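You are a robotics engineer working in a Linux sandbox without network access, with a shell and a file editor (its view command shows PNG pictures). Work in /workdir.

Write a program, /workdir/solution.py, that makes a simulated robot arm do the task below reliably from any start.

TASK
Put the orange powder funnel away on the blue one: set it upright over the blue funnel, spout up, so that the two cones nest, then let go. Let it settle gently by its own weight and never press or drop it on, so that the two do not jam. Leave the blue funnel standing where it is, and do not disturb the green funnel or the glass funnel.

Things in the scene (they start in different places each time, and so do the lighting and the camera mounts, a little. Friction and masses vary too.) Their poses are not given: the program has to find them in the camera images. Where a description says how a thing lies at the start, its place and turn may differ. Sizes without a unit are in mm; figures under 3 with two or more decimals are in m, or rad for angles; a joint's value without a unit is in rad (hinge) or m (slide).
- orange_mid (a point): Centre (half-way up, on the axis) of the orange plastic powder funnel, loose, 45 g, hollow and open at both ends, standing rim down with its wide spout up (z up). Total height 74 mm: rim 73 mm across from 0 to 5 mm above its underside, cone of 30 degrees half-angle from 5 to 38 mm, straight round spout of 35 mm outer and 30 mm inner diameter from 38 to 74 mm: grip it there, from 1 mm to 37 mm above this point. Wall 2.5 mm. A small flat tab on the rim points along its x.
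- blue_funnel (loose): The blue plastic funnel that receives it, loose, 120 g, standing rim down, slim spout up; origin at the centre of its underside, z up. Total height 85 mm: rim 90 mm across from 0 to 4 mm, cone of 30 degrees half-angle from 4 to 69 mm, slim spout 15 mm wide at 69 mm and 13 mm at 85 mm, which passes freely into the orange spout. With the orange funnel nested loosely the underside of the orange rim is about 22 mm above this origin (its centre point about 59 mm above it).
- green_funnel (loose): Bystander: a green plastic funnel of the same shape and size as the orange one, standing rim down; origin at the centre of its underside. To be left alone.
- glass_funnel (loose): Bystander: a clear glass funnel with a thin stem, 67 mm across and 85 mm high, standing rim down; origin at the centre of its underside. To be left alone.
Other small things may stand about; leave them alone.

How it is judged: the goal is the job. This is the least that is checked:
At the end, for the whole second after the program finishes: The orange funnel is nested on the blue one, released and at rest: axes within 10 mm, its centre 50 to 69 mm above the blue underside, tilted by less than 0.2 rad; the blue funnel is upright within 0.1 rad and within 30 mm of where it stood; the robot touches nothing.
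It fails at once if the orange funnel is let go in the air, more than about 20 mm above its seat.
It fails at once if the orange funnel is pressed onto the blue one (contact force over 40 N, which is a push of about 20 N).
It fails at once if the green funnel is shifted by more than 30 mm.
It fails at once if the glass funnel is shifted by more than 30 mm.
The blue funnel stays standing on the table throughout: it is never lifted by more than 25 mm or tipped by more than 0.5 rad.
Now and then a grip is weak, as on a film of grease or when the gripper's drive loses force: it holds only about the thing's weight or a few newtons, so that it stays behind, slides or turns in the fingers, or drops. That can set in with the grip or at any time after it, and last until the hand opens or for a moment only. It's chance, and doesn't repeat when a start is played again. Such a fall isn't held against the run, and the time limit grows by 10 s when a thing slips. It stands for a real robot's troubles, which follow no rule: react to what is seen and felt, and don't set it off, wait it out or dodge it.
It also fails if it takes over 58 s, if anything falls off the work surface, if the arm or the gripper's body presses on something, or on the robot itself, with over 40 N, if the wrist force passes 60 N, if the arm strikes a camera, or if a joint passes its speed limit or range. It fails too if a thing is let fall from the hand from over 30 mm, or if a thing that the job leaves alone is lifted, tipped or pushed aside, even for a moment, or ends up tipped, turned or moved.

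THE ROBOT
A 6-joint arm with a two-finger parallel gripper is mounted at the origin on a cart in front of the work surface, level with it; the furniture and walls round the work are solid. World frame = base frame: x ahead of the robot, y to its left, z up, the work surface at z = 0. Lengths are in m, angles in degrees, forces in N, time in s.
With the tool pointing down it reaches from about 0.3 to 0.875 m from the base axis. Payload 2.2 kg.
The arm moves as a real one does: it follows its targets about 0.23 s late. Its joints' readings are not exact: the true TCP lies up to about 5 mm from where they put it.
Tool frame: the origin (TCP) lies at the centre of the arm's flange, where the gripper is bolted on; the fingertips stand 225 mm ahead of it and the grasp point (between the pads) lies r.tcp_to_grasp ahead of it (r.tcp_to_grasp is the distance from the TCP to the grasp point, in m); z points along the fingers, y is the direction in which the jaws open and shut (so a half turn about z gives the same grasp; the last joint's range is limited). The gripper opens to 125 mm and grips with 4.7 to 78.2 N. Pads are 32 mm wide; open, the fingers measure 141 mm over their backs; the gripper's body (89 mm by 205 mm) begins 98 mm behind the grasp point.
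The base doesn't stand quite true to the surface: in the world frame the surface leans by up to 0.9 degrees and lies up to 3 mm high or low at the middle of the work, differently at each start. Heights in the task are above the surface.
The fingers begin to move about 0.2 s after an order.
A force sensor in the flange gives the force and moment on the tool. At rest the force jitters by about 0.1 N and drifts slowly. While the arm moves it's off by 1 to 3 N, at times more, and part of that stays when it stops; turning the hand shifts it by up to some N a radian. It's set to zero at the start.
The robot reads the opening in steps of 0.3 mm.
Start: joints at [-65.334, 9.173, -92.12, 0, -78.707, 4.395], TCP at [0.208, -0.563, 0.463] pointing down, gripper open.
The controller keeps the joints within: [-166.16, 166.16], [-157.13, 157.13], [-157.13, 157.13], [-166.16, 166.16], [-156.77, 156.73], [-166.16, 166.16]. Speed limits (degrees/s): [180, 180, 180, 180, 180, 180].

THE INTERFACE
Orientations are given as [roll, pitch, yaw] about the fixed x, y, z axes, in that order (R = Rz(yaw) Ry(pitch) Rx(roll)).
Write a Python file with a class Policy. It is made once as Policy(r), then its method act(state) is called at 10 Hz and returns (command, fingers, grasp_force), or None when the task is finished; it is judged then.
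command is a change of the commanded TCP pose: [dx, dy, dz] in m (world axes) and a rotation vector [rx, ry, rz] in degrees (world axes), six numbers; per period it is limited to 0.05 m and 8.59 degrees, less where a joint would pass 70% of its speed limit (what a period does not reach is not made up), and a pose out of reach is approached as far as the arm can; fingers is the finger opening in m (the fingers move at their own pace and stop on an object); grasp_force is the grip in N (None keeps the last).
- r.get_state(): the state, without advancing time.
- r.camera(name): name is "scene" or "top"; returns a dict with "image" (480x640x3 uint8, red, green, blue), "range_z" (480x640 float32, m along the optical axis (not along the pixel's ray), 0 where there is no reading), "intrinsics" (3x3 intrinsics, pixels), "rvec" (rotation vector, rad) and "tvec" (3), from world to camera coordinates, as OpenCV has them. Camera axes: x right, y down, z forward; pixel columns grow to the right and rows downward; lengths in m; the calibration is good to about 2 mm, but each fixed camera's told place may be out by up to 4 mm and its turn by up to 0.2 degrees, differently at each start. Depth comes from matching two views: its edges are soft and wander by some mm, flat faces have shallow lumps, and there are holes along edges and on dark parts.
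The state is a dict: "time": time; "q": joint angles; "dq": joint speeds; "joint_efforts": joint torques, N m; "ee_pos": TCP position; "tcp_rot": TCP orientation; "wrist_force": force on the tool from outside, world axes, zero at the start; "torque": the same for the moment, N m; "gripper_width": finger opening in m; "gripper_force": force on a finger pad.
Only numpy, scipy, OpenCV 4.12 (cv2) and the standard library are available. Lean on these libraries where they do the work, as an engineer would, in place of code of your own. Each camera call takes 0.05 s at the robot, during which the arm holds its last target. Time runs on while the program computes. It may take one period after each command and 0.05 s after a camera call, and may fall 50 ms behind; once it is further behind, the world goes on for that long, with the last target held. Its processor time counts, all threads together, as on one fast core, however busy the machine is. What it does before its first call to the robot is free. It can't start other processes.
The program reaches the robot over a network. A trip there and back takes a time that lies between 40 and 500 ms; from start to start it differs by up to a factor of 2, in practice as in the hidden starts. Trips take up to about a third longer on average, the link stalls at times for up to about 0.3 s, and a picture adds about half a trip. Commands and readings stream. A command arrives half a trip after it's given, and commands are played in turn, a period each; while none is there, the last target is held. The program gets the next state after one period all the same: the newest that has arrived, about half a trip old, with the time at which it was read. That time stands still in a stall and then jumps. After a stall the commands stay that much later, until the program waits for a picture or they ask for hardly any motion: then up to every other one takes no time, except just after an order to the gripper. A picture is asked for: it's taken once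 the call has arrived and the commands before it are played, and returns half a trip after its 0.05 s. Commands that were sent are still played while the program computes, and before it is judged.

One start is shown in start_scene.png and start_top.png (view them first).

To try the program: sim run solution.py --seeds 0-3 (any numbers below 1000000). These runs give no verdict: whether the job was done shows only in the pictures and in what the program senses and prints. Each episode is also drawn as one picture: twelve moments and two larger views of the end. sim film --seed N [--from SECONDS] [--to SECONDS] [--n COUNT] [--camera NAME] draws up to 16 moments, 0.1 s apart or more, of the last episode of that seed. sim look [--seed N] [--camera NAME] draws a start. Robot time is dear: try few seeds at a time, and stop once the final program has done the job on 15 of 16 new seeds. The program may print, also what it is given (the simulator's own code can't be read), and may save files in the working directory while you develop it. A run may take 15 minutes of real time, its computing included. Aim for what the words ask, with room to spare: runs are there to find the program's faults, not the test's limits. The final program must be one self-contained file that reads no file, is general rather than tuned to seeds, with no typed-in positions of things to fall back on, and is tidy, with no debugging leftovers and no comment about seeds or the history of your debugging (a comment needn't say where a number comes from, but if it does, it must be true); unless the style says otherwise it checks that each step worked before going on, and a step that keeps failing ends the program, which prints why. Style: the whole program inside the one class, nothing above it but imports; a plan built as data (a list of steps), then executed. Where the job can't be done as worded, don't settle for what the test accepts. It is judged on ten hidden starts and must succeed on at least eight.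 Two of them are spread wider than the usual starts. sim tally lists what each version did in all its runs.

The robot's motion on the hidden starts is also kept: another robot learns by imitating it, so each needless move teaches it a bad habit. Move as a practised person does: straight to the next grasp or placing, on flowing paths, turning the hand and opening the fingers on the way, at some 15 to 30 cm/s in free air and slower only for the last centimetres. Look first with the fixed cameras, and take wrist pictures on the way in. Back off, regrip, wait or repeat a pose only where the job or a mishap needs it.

View /workdir/start_scene.png

View /workdir/start_top.png

```bash
cd /workdir; ls -la; sim --help; sim run --help; sim look --help; sim film --help; nproc; python3 -c "import numpy, scipy, cv2; print(numpy.__version__, scipy.__version__, cv2.__version__)"; python3 -c "import matplotlib"
```

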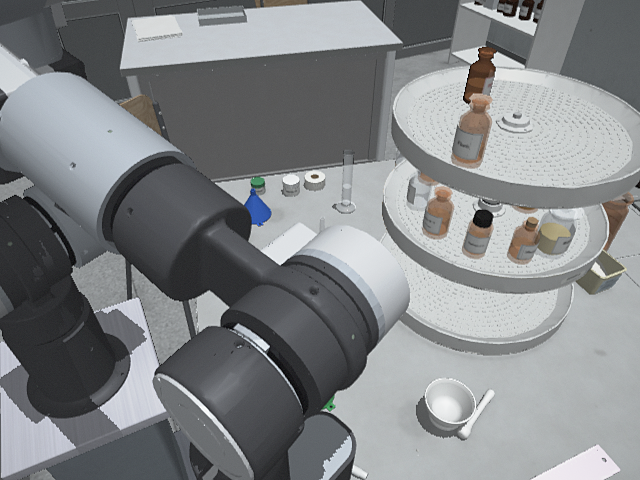

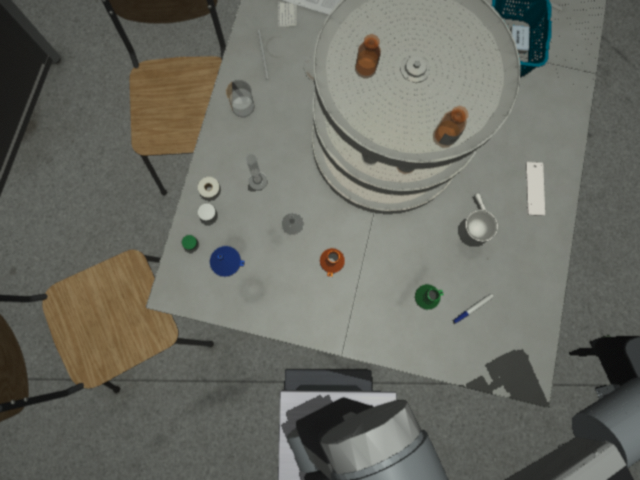

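```text
total 836
drwxr-xr-x  3 agent agent   4096 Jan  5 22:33 .
drwxr-xr-x 23 root  root    4096 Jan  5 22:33 ..
drwxr-xr-x  2 agent agent   4096 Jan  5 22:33 pics
-rw-r--r--  1 agent agent 479031 Jan  1  1970 start_scene.png
-rw-r--r--  1 agent agent 361050 Jan  1  1970 start_top.png
usage: sim [-h] {run,look,film,tally} ...

positional arguments:
  {run,look,film,tally}

options:
  -h, --help            show this help message and exit
usage: sim run [-h] [--seeds SEEDS] [--film] program

positional arguments:
  program

options:
  -h, --help     show this help message and exit
  --seeds SEEDS
  --film
usage: sim look [-h] [--seed SEED] [--camera CAMERA]

options:
  -h, --help       show this help message and exit
  --seed SEED
  --camera CAMERA
usage: sim film [-h] [--seed SEED] [--from START] [--to STOP] [--n N]
                [--camera CAMERA]

options:
  -h, --help       show this help message and exit
  --seed SEED
  --from START
  --to STOP
  --n N
  --camera CAMERA
4
2.3.5 1.16.1 4.12.0
Traceback (most recent call last):
  File "<string>", line 1, in <module>
    import matplotlib
ModuleNotFoundError: No module named 'matplotlib'
```

```bash
cd /workdir; mkdir -p data; cat > cap.py <<'E'
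import numpy as np, pickle, os, time
class Policy:
    def __init__(s, r):
        s.r=r
    def act(s, st):
        r=s.r
        print(st, r.tcp_to_grasp)
        d={'st':st}
        for k,n in enumerate(['top','scene','top']):
            d[n+str(k)]=r.camera(n); print(r.get_state()['time'])
        i=len(os.listdir('/workdir/data'))
        pickle.dump(d,open('/workdir/data/%d_%d.pkl'%(i,os.getpid()),'wb'))
        print('saved',i,os.getpid())
        return None
E
sim run cap.py --seeds 0-3; ls data pics; for s in 4 5 6 7 8 9; do sim look --seed $s --camera top; done
```

```text
seed 0: ran (2.23 s)
  peaks (forces smoothed over 0.04 s; joint_speed as a share of its limit): {'wrist_N': 0.15, 'joint_speed': 0.0}
  printed:
    {'time': 0.0, 'q': array([-65.32850101,   9.53627412, -92.12477283,   0.14465407,
           -78.7305425 ,   4.3943417 ]), 'dq': array([ 0.10366461, -0.02727812, -0.01910232,  0.02561974, -0.06249289,
            0.02258772]), 'joint_efforts': array([-1.91216786e-01, -3.95621873e+01,  3.40473794e+01, -1.88481721e+00,
            4.66586004e-02,  2.54111978e-03]), 'ee_pos': array([ 0.20861554, -0.56323977,  0.45939802]), 'tcp_rot': array([-179.88875158,    0.40132809,  -69.75120669]), 'wrist_force': array([0., 0., 0.]), 'torque': array([-4.37935637e-05, -6.16189432e-04,  3.72739396e-04]), 'gripper_force': 0.0, 'gripper_width': 0.124914} 0.2134
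    0.2083
    0.5583
    0.8417
    saved 3 882
seed 1: ran (2.33 s)
  peaks (forces smoothed over 0.04 s; joint_speed as a share of its limit): {'wrist_N': 0.14, 'joint_speed': 0.0}
  printed:
    {'time': 0.0, 'q': array([-65.3380798 ,   9.17415209, -92.12532946,   0.13703102,
           -78.72979632,   4.39446387]), 'dq': array([-0.00619768, -0.01365941, -0.04296787,  0.01475687,  0.03730795,
            0.04027676]), 'joint_efforts': array([ 4.31388558e-01, -4.37534508e+01,  3.40762487e+01, -1.79028206e+00,
            5.00361409e-02,  8.39652158e-03]), 'ee_pos': array([ 0.20818081, -0.56258566,  0.46318364]), 'tcp_rot': array([-1.79868266e+02,  3.95192676e-02, -6.97593134e+01]), 'wrist_force': array([0., 0., 0.]), 'torque': array([0.00714199, 0.00476105, 0.00269118]), 'gripper_force': 0.0, 'gripper_width': 0.124914} 0.2134
    0.2333
    0.5833
    0.9167
    saved 2 883
seed 2: ran (2.13 s)
  peaks (forces smoothed over 0.04 s; joint_speed as a share of its limit): {'wrist_N': 0.16, 'joint_speed': 0.0}
  printed:
    {'time': 0.0, 'q': array([-65.32580454,   9.1741846 , -92.12528608,   0.14795716,
           -78.73050962,   4.3946635 ]), 'dq': array([ 0.01037421, -0.04048698,  0.09616098,  0.0162112 , -0.10947018,
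           -0.04092175]), 'joint_efforts': array([-3.34596741e-01, -4.35871111e+01,  3.41114477e+01, -1.92307719e+00,
            5.22169233e-02, -7.39019367e-03]), 'ee_pos': array([ 0.20832829, -0.56252413,  0.46317222]), 'tcp_rot': array([-1.79857637e+02,  4.10462730e-02, -6.97493694e+01]), 'wrist_force': array([0., 0., 0.]), 'torque': array([-0.00010964,  0.00103757,  0.00078243]), 'gripper_force': 0.0, 'gripper_width': 0.124914} 0.2134
    0.25
    0.5083
    0.7667
    saved 0 884
seed 3: ran (2.3 s)
  peaks (forces smoothed over 0.04 s; joint_speed as a share of its limit): {'wrist_N': 0.16, 'joint_speed': 0.0}
  printed:
    {'time': 0.0, 'q': array([-65.32245567,   9.54054397, -92.12493731,   0.14474459,
           -78.70941731,   4.39460101]), 'dq': array([ 0.06585968,  0.01094293,  0.00640181,  0.03597136,  0.03697659,
           -0.00489703]), 'joint_efforts': array([-5.73304358e-01, -4.00524850e+01,  3.39386576e+01, -1.88562463e+00,
            1.91629127e-02, -2.57817035e-03]), 'ee_pos': array([ 0.2087045 , -0.56328149,  0.45935135]), 'tcp_rot': array([-179.88738855,    0.38469351,  -69.74548184]), 'wrist_force': array([0., 0., 0.]), 'torque': array([-0.00562249,  0.00088064,  0.00428616]), 'gripper_force': 0.0, 'gripper_width': 0.124914} 0.2134
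    0.2417
    0.5833
    0.9083
    saved 1 886
4 run
data:
0_884.pkl
1_886.pkl
2_883.pkl
3_882.pkl

pics:
picture: /workdir/pics/look_1.png
picture: /workdir/pics/look_2.png
picture: /workdir/pics/look_3.png
picture: /workdir/pics/look_4.png
picture: /workdir/pics/look_5.png
picture: /workdir/pics/look_6.png
```

```bash
cd /workdir; cat > v.py <<'E'
import numpy as np,cv2,pickle,glob
ims=[cv2.imread('pics/look_%d.png'%i) for i in range(1,7)]
print(ims[0].shape)
cv2.imwrite('m1.png',np.vstack([np.hstack(ims[:3]),np.hstack(ims[3:])]))
rows=[]
for f in sorted(glob.glob('data/*.pkl')):
    d=pickle.load(open(f,'rb'))
    c=d['top0']
    for k in ['top0','scene1']:
        R=cv2.Rodrigues(np.array(d[k]['rvec']))[0]; print(k,-R.T@d[k]['tvec'],R[2],d[k]['intrinsics'].ravel())
    R=cv2.Rodrigues(np.array(c['rvec']))[0];K=c['intrinsics'];z=c['range_z']
    v,u=np.mgrid[:480,:640]
    P=(np.dstack([(u-K[0,2])/K[0,0]*z,(v-K[1,2])/K[1,1]*z,z])-c['tvec'])@R
    h=cv2.applyColorMap(np.clip((P[...,2]+.02)/.12*255,0,255).astype('uint8'),cv2.COLORMAP_JET);h[z==0]=0
    rows.append(np.hstack([c['image'][...,::-1],h,d['scene1']['image'][...,::-1]]))
cv2.imwrite('m2.png',np.vstack(rows))
E
python3 v.py
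```

View /workdir/m1.png

View /workdir/m2.png

```text
(480, 640, 3)
top0 [0.29199561 0.05651118 1.3779009 ] [ 0.18704501  0.0124453  -0.98227251] [484.16824949   0.         313.27589989   0.         484.16824949
 243.15779215   0.           0.           1.        ]
scene1 [ 0.17985908 -0.72362683  0.85473718] [ 0.30846694  0.66143899 -0.68362754] [486.02238548   0.         309.36694103   0.         486.02238548
 246.16908346   0.           0.           1.        ]
top0 [0.29069417 0.06438471 1.36848123] [ 0.18762585  0.0079896  -0.98220808] [484.16824949   0.         313.27589989   0.         484.16824949
 243.15779215   0.           0.           1.        ]
scene1 [ 0.17818775 -0.70718236  0.85747386] [ 0.30954494  0.66845049 -0.67628091] [486.02238548   0.         309.36694103   0.         486.02238548
 246.16908346   0.           0.           1.        ]
top0 [0.32793265 0.07853875 1.35535299] [ 0.15371079 -0.00873298 -0.98807729] [484.16824949   0.         313.27589989   0.         484.16824949
 243.15779215   0.           0.           1.        ]
scene1 [ 0.21215489 -0.69426206  0.86331456] [ 0.30514979  0.65768016 -0.68872375] [486.02238548   0.         309.36694103   0.         486.02238548
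 246.16908346   0.           0.           1.        ]
top0 [0.30921849 0.07753197 1.35835119] [ 0.18983761  0.00642217 -0.9817945 ] [484.16824949   0.         313.27589989   0.         484.16824949
 243.15779215   0.           0.           1.        ]
scene1 [ 0.18637524 -0.71989486  0.85015923] [ 0.29882426  0.66801191 -0.68151607] [486.02238548   0.         309.36694103   0.         486.02238548
 246.16908346   0.           0.           1.        ]
```

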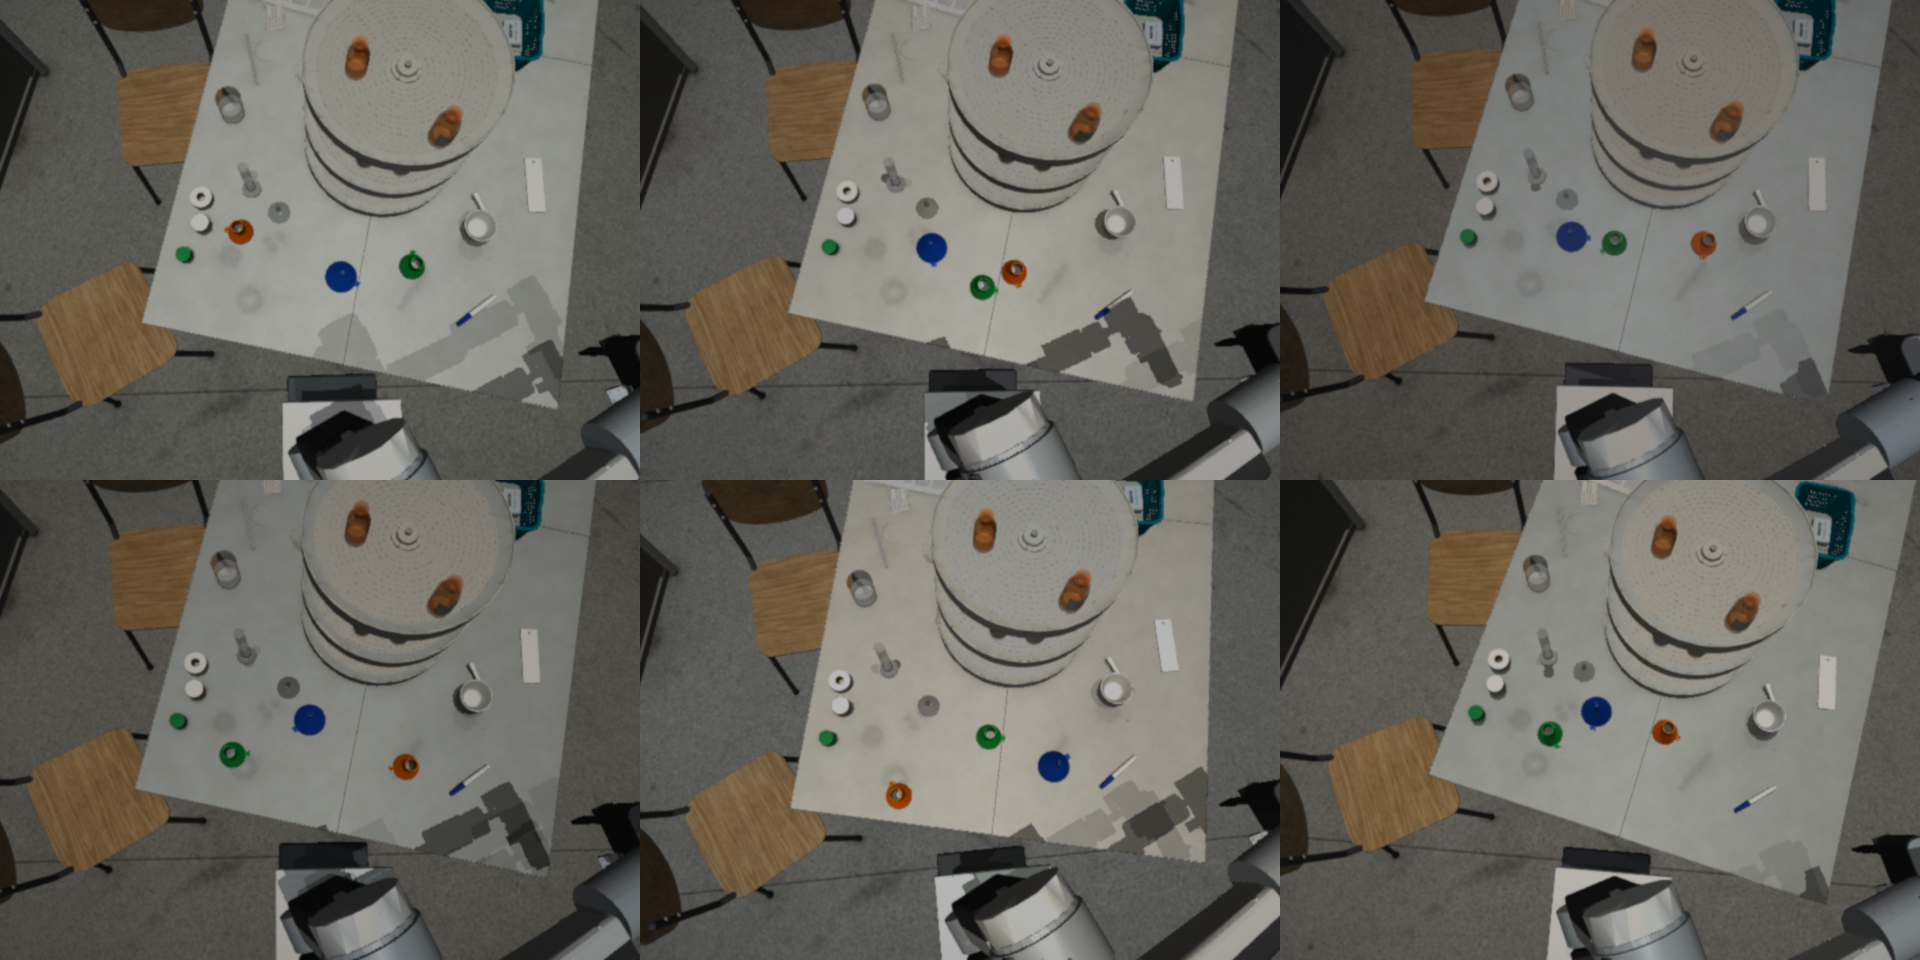

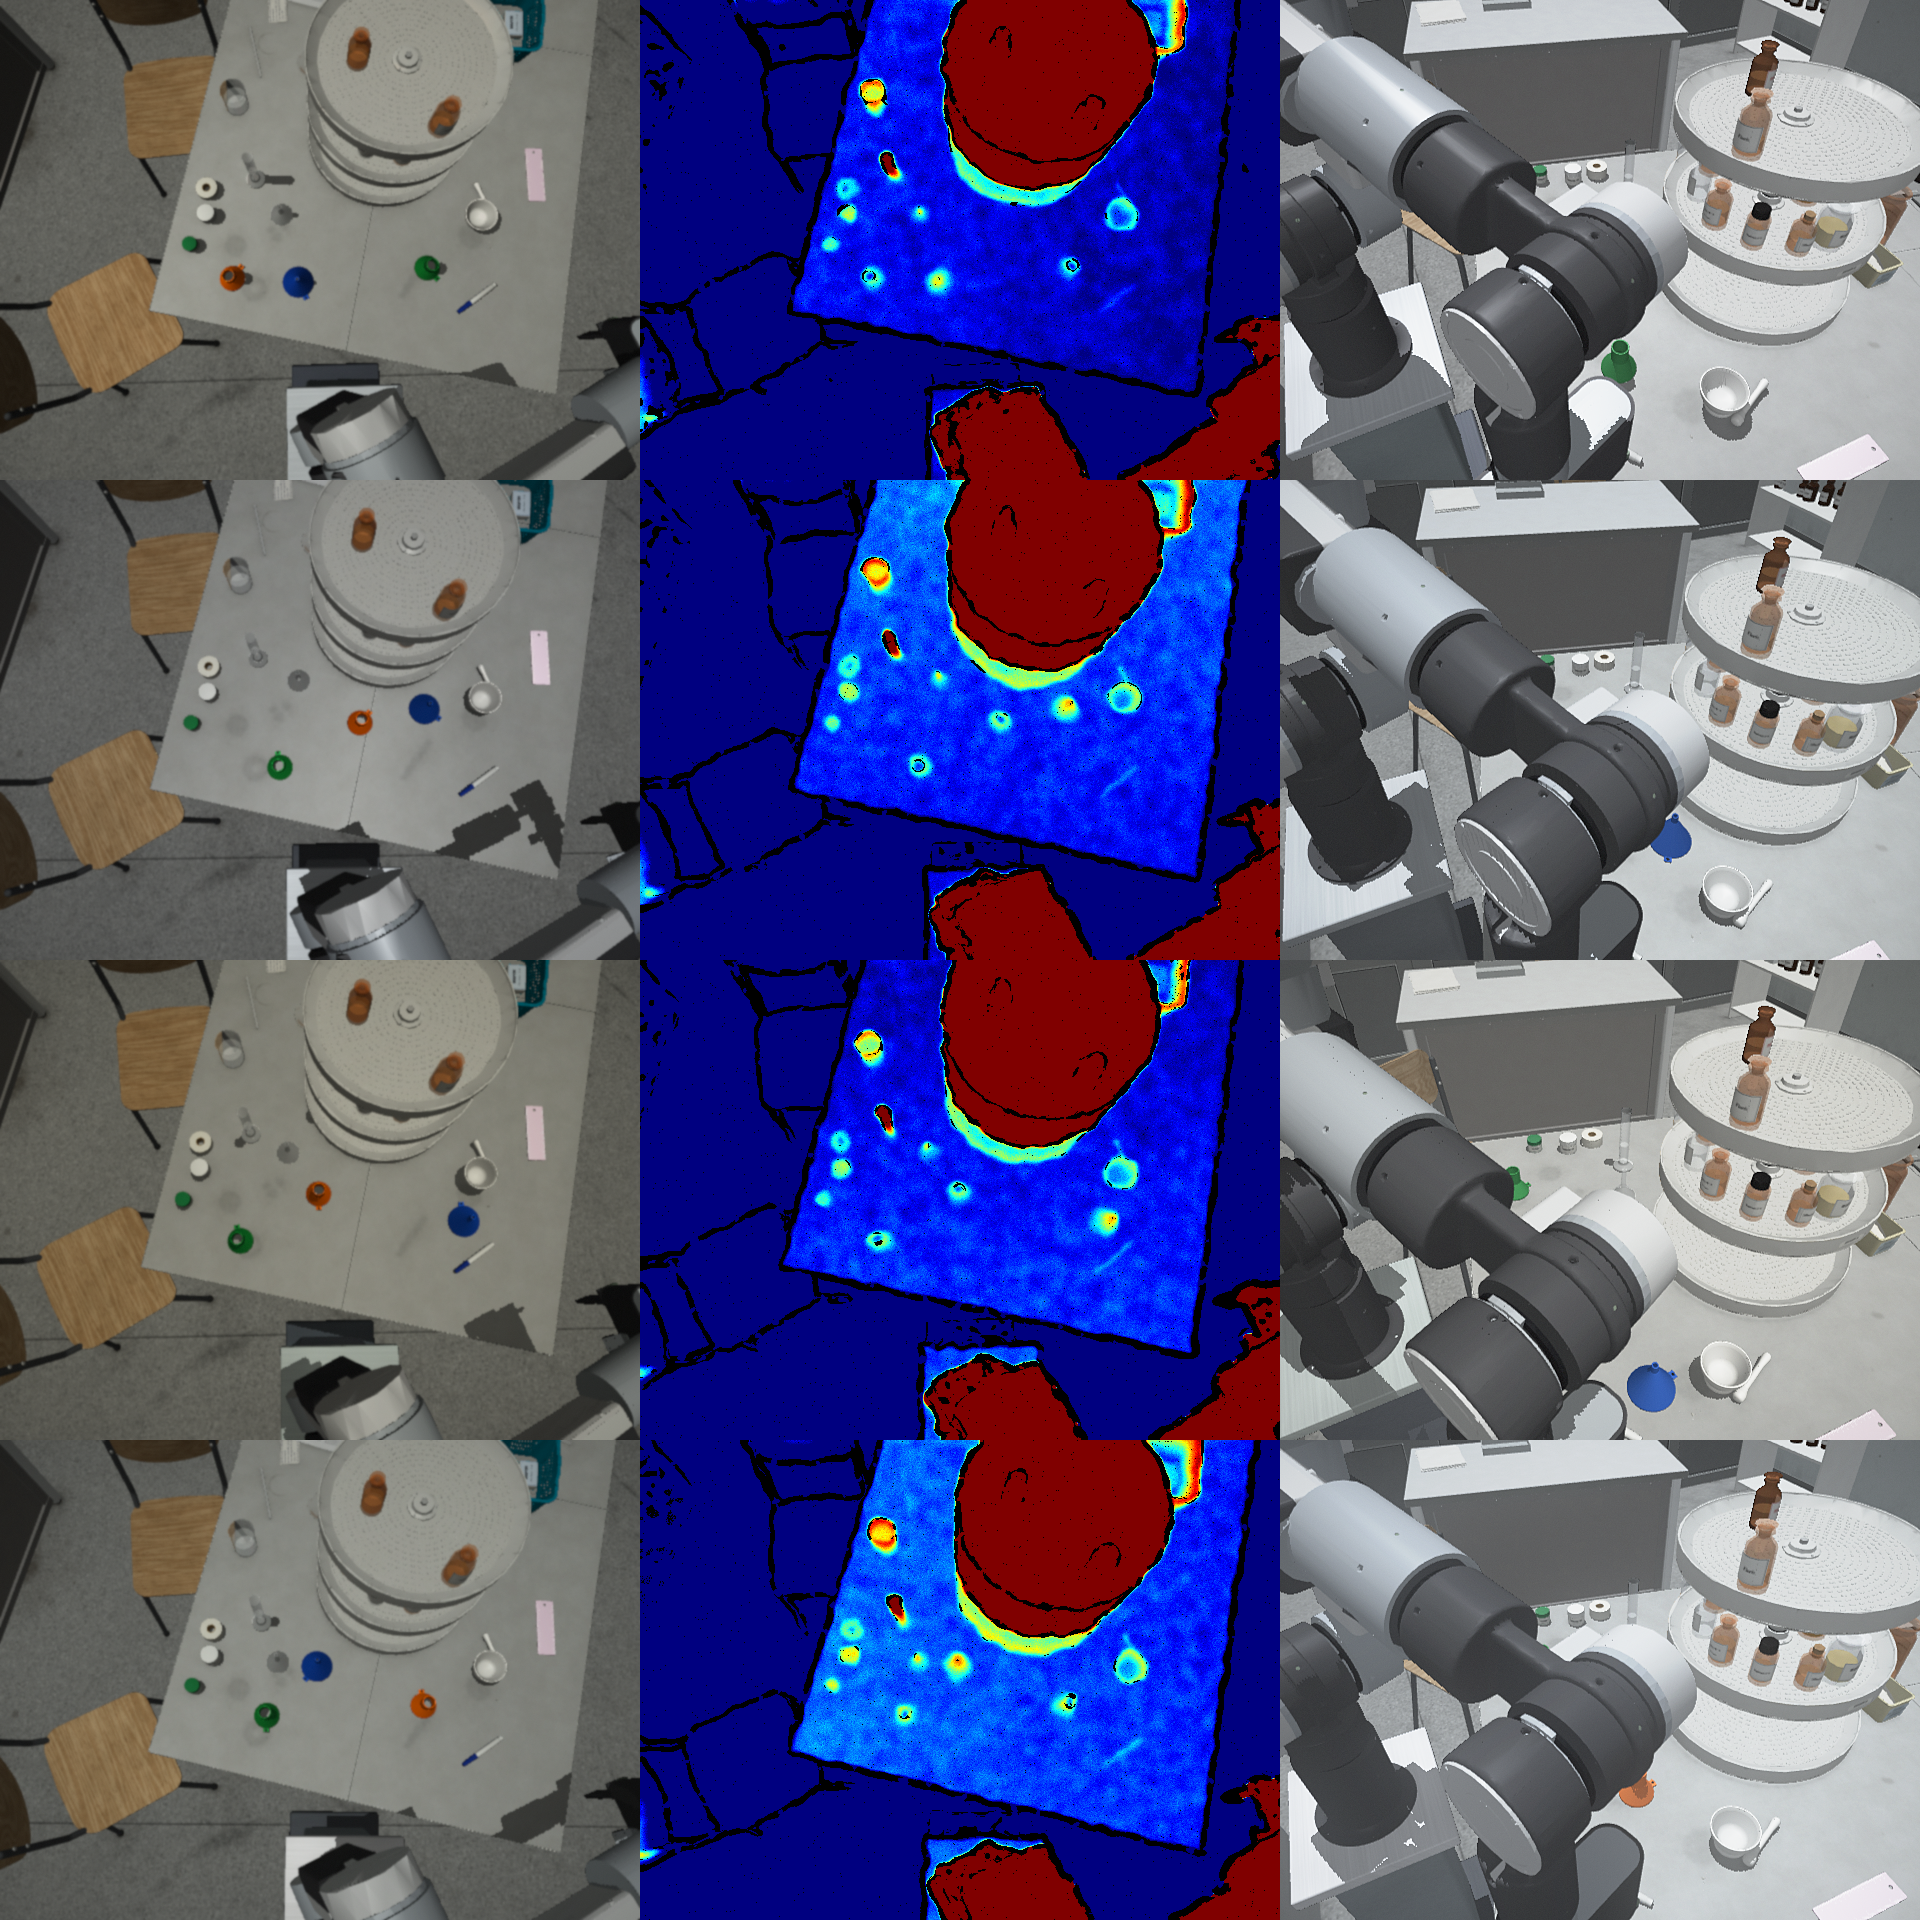

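```bash
cd /workdir; cat > v2.py <<'E'
import numpy as np,cv2,pickle,glob
def cloud(c):
    R=cv2.Rodrigues(np.array(c['rvec']))[0];K=c['intrinsics'];z=c['range_z']
    v,u=np.mgrid[:480,:640]
    return (np.dstack([(u-K[0,2])/K[0,0]*z,(v-K[1,2])/K[1,1]*z,z])-c['tvec'])@R, z>0
if __name__=='__main__':
  outs=[];crops=[]
  for f in sorted(glob.glob('data/*.pkl')):
    d=pickle.load(open(f,'rb'))
    row=[]
    for k in ['top0','scene1']:
        P,ok=cloud(d[k]);P=P[ok];P=P[np.argsort(P[:,2])]
        im=np.zeros((600,800,3),'uint8')
        i=((1.1-P[:,0])*500).astype(int);j=((.8-P[:,1])*500).astype(int)
        m=(i>=0)&(i<599)&(j>=0)&(j<799)&(P[:,2]>-.05)
        col=cv2.applyColorMap(np.clip(P[m,2]/.6*255+10,0,255).astype('uint8')[:,None],cv2.COLORMAP_TURBO)[:,0]
        for a in (0,1):
          for b in (0,1): im[i[m]+a,j[m]+b]=col
        im[::50]=90;im[:,::50]=90
        row.append(im)
    outs.append(np.hstack(row))
    crops.append(cv2.resize(d['top0']['image'][170:320,170:510,::-1],None,fx=3,fy=3,interpolation=cv2.INTER_NEAREST))
    P,ok=cloud(d['top0'])
    for lo in np.arange(0.02,.6,.04):
        m=ok&(P[...,2]>lo)&(P[...,2]<lo+.04)&(P[...,0]>.6)&(abs(P[...,1]+.1)<.2)
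        if m.sum()>20: print(round(lo,2),m.sum(),np.percentile(P[m][:,0],.5).round(3),end=' | ')
    print()
    print('depth diff',np.std((d['top0']['range_z']-d['top2']['range_z'])[300:330,300:400]),np.std(P[300:330,300:400,2]))
  cv2.imwrite('m1.png',np.vstack([outs[1],outs[3]]))
  cv2.imwrite('m2.png',np.vstack([np.hstack(crops[:2]),np.hstack(crops[2:])]))
E
python3 v2.py
```

View /workdir/m1.png

View /workdir/m2.png

```text
0.02 2061 0.656 | 0.06 80 0.686 | 0.14 44 0.663 | 0.18 1591 0.656 | 0.22 1959 0.656 | 0.26 67 0.685 | 0.34 84 0.66 | 0.38 20138 0.656 | 0.42 2594 0.653 | 0.46 749 0.688 | 0.5 342 0.704 | 
depth diff 0.112129055 0.075987121504049
0.02 2390 0.603 | 0.06 118 0.601 | 0.14 28 0.658 | 0.18 241 0.649 | 0.22 3090 0.648 | 0.26 72 0.683 | 0.34 70 0.652 | 0.38 9608 0.647 | 0.42 13932 0.647 | 0.46 850 0.678 | 0.5 459 0.692 | 
depth diff 0.13815989 0.09362364330378298
0.02 2178 0.65 | 0.06 76 0.677 | 0.14 27 0.659 | 0.18 1266 0.65 | 0.22 2217 0.649 | 0.26 62 0.686 | 0.34 98 0.661 | 0.38 21112 0.658 | 0.42 2584 0.653 | 0.46 760 0.693 | 0.5 381 0.704 | 
depth diff 0.11228646 0.07428781020637276
0.02 2747 0.602 | 0.06 211 0.61 | 0.14 43 0.664 | 0.18 256 0.656 | 0.22 3415 0.655 | 0.26 93 0.688 | 0.34 69 0.662 | 0.38 10192 0.659 | 0.42 14070 0.655 | 0.46 759 0.688 | 0.5 664 0.699 | 
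depth diff 0.12251928 0.08909540852229181
```

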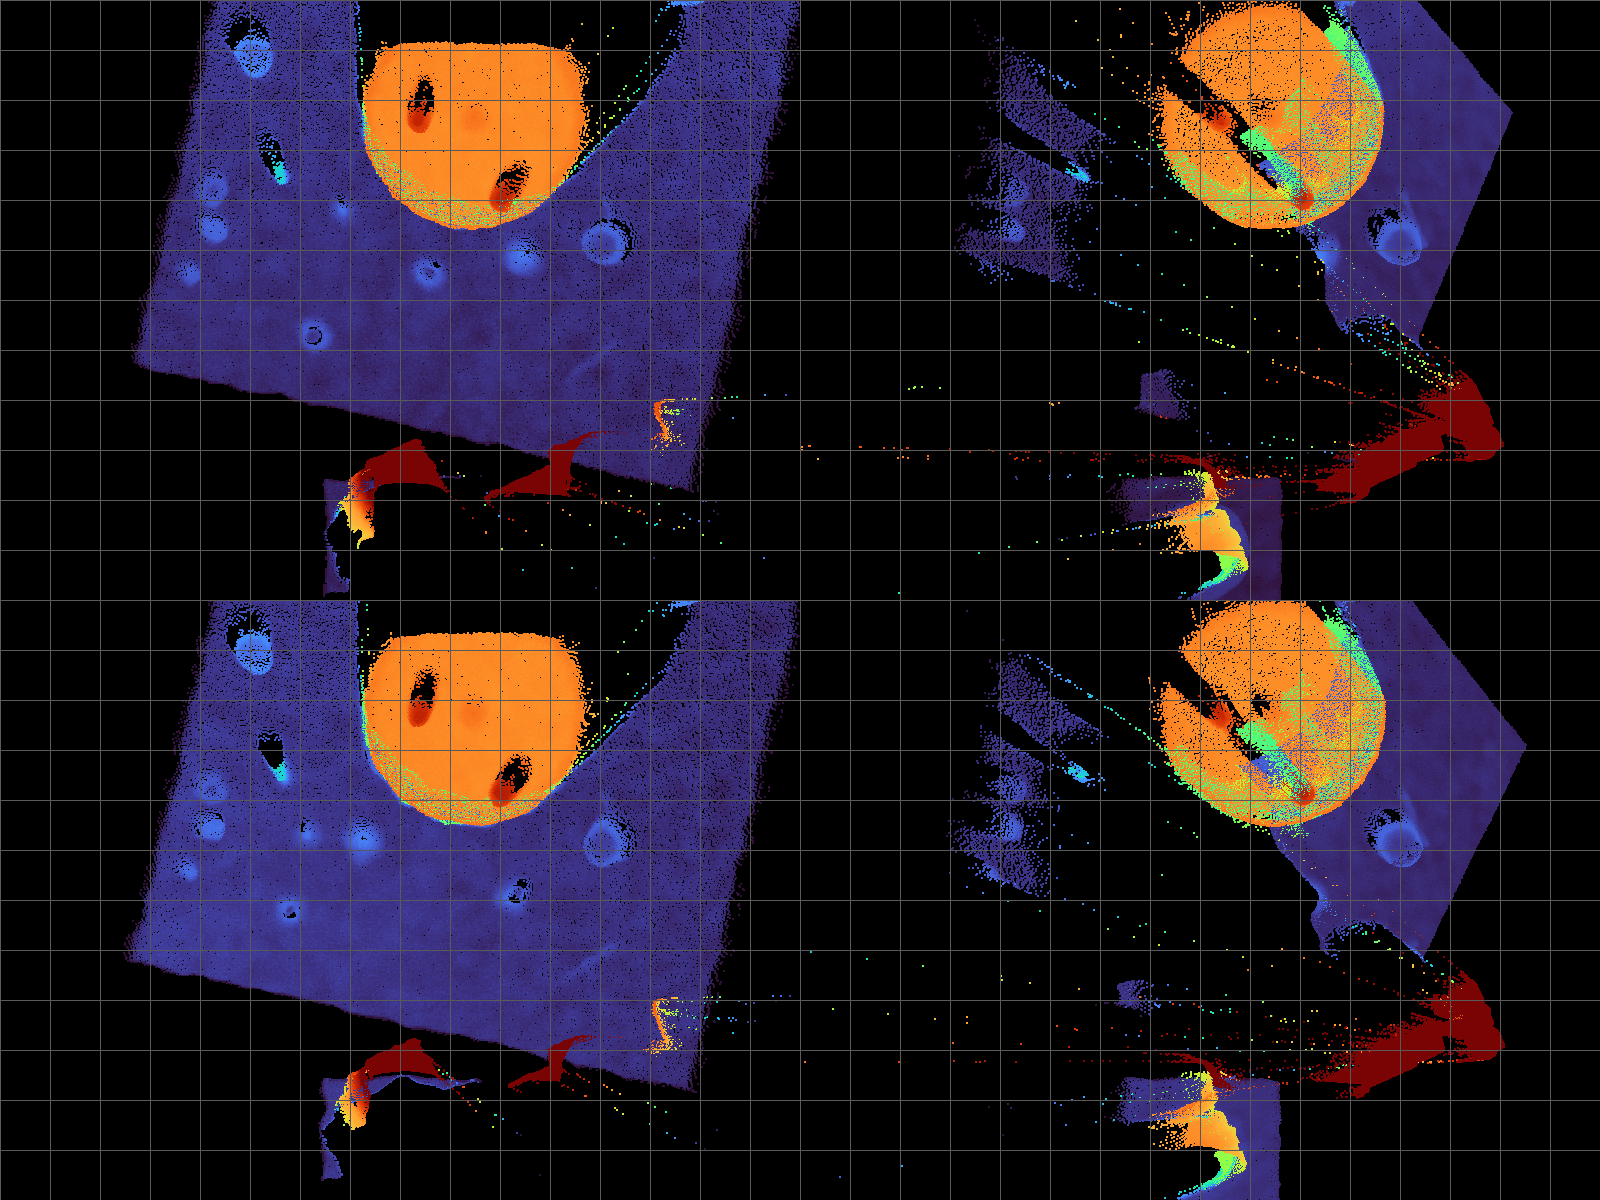

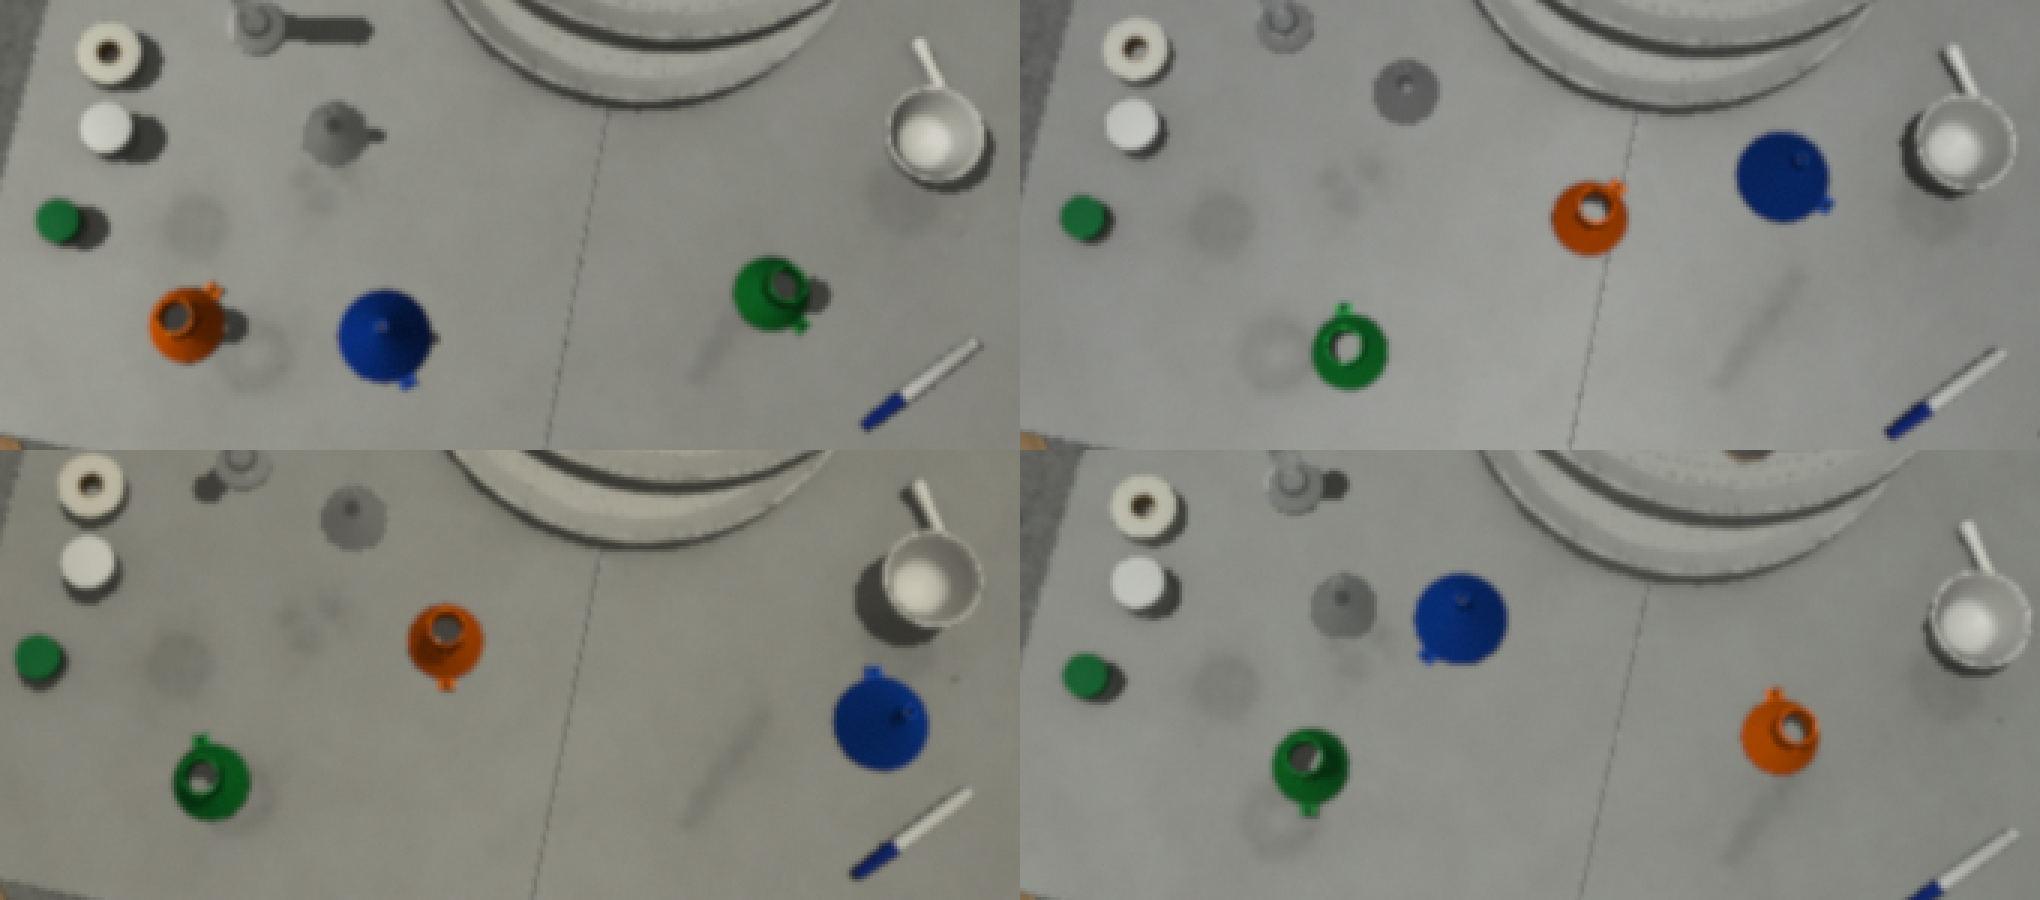

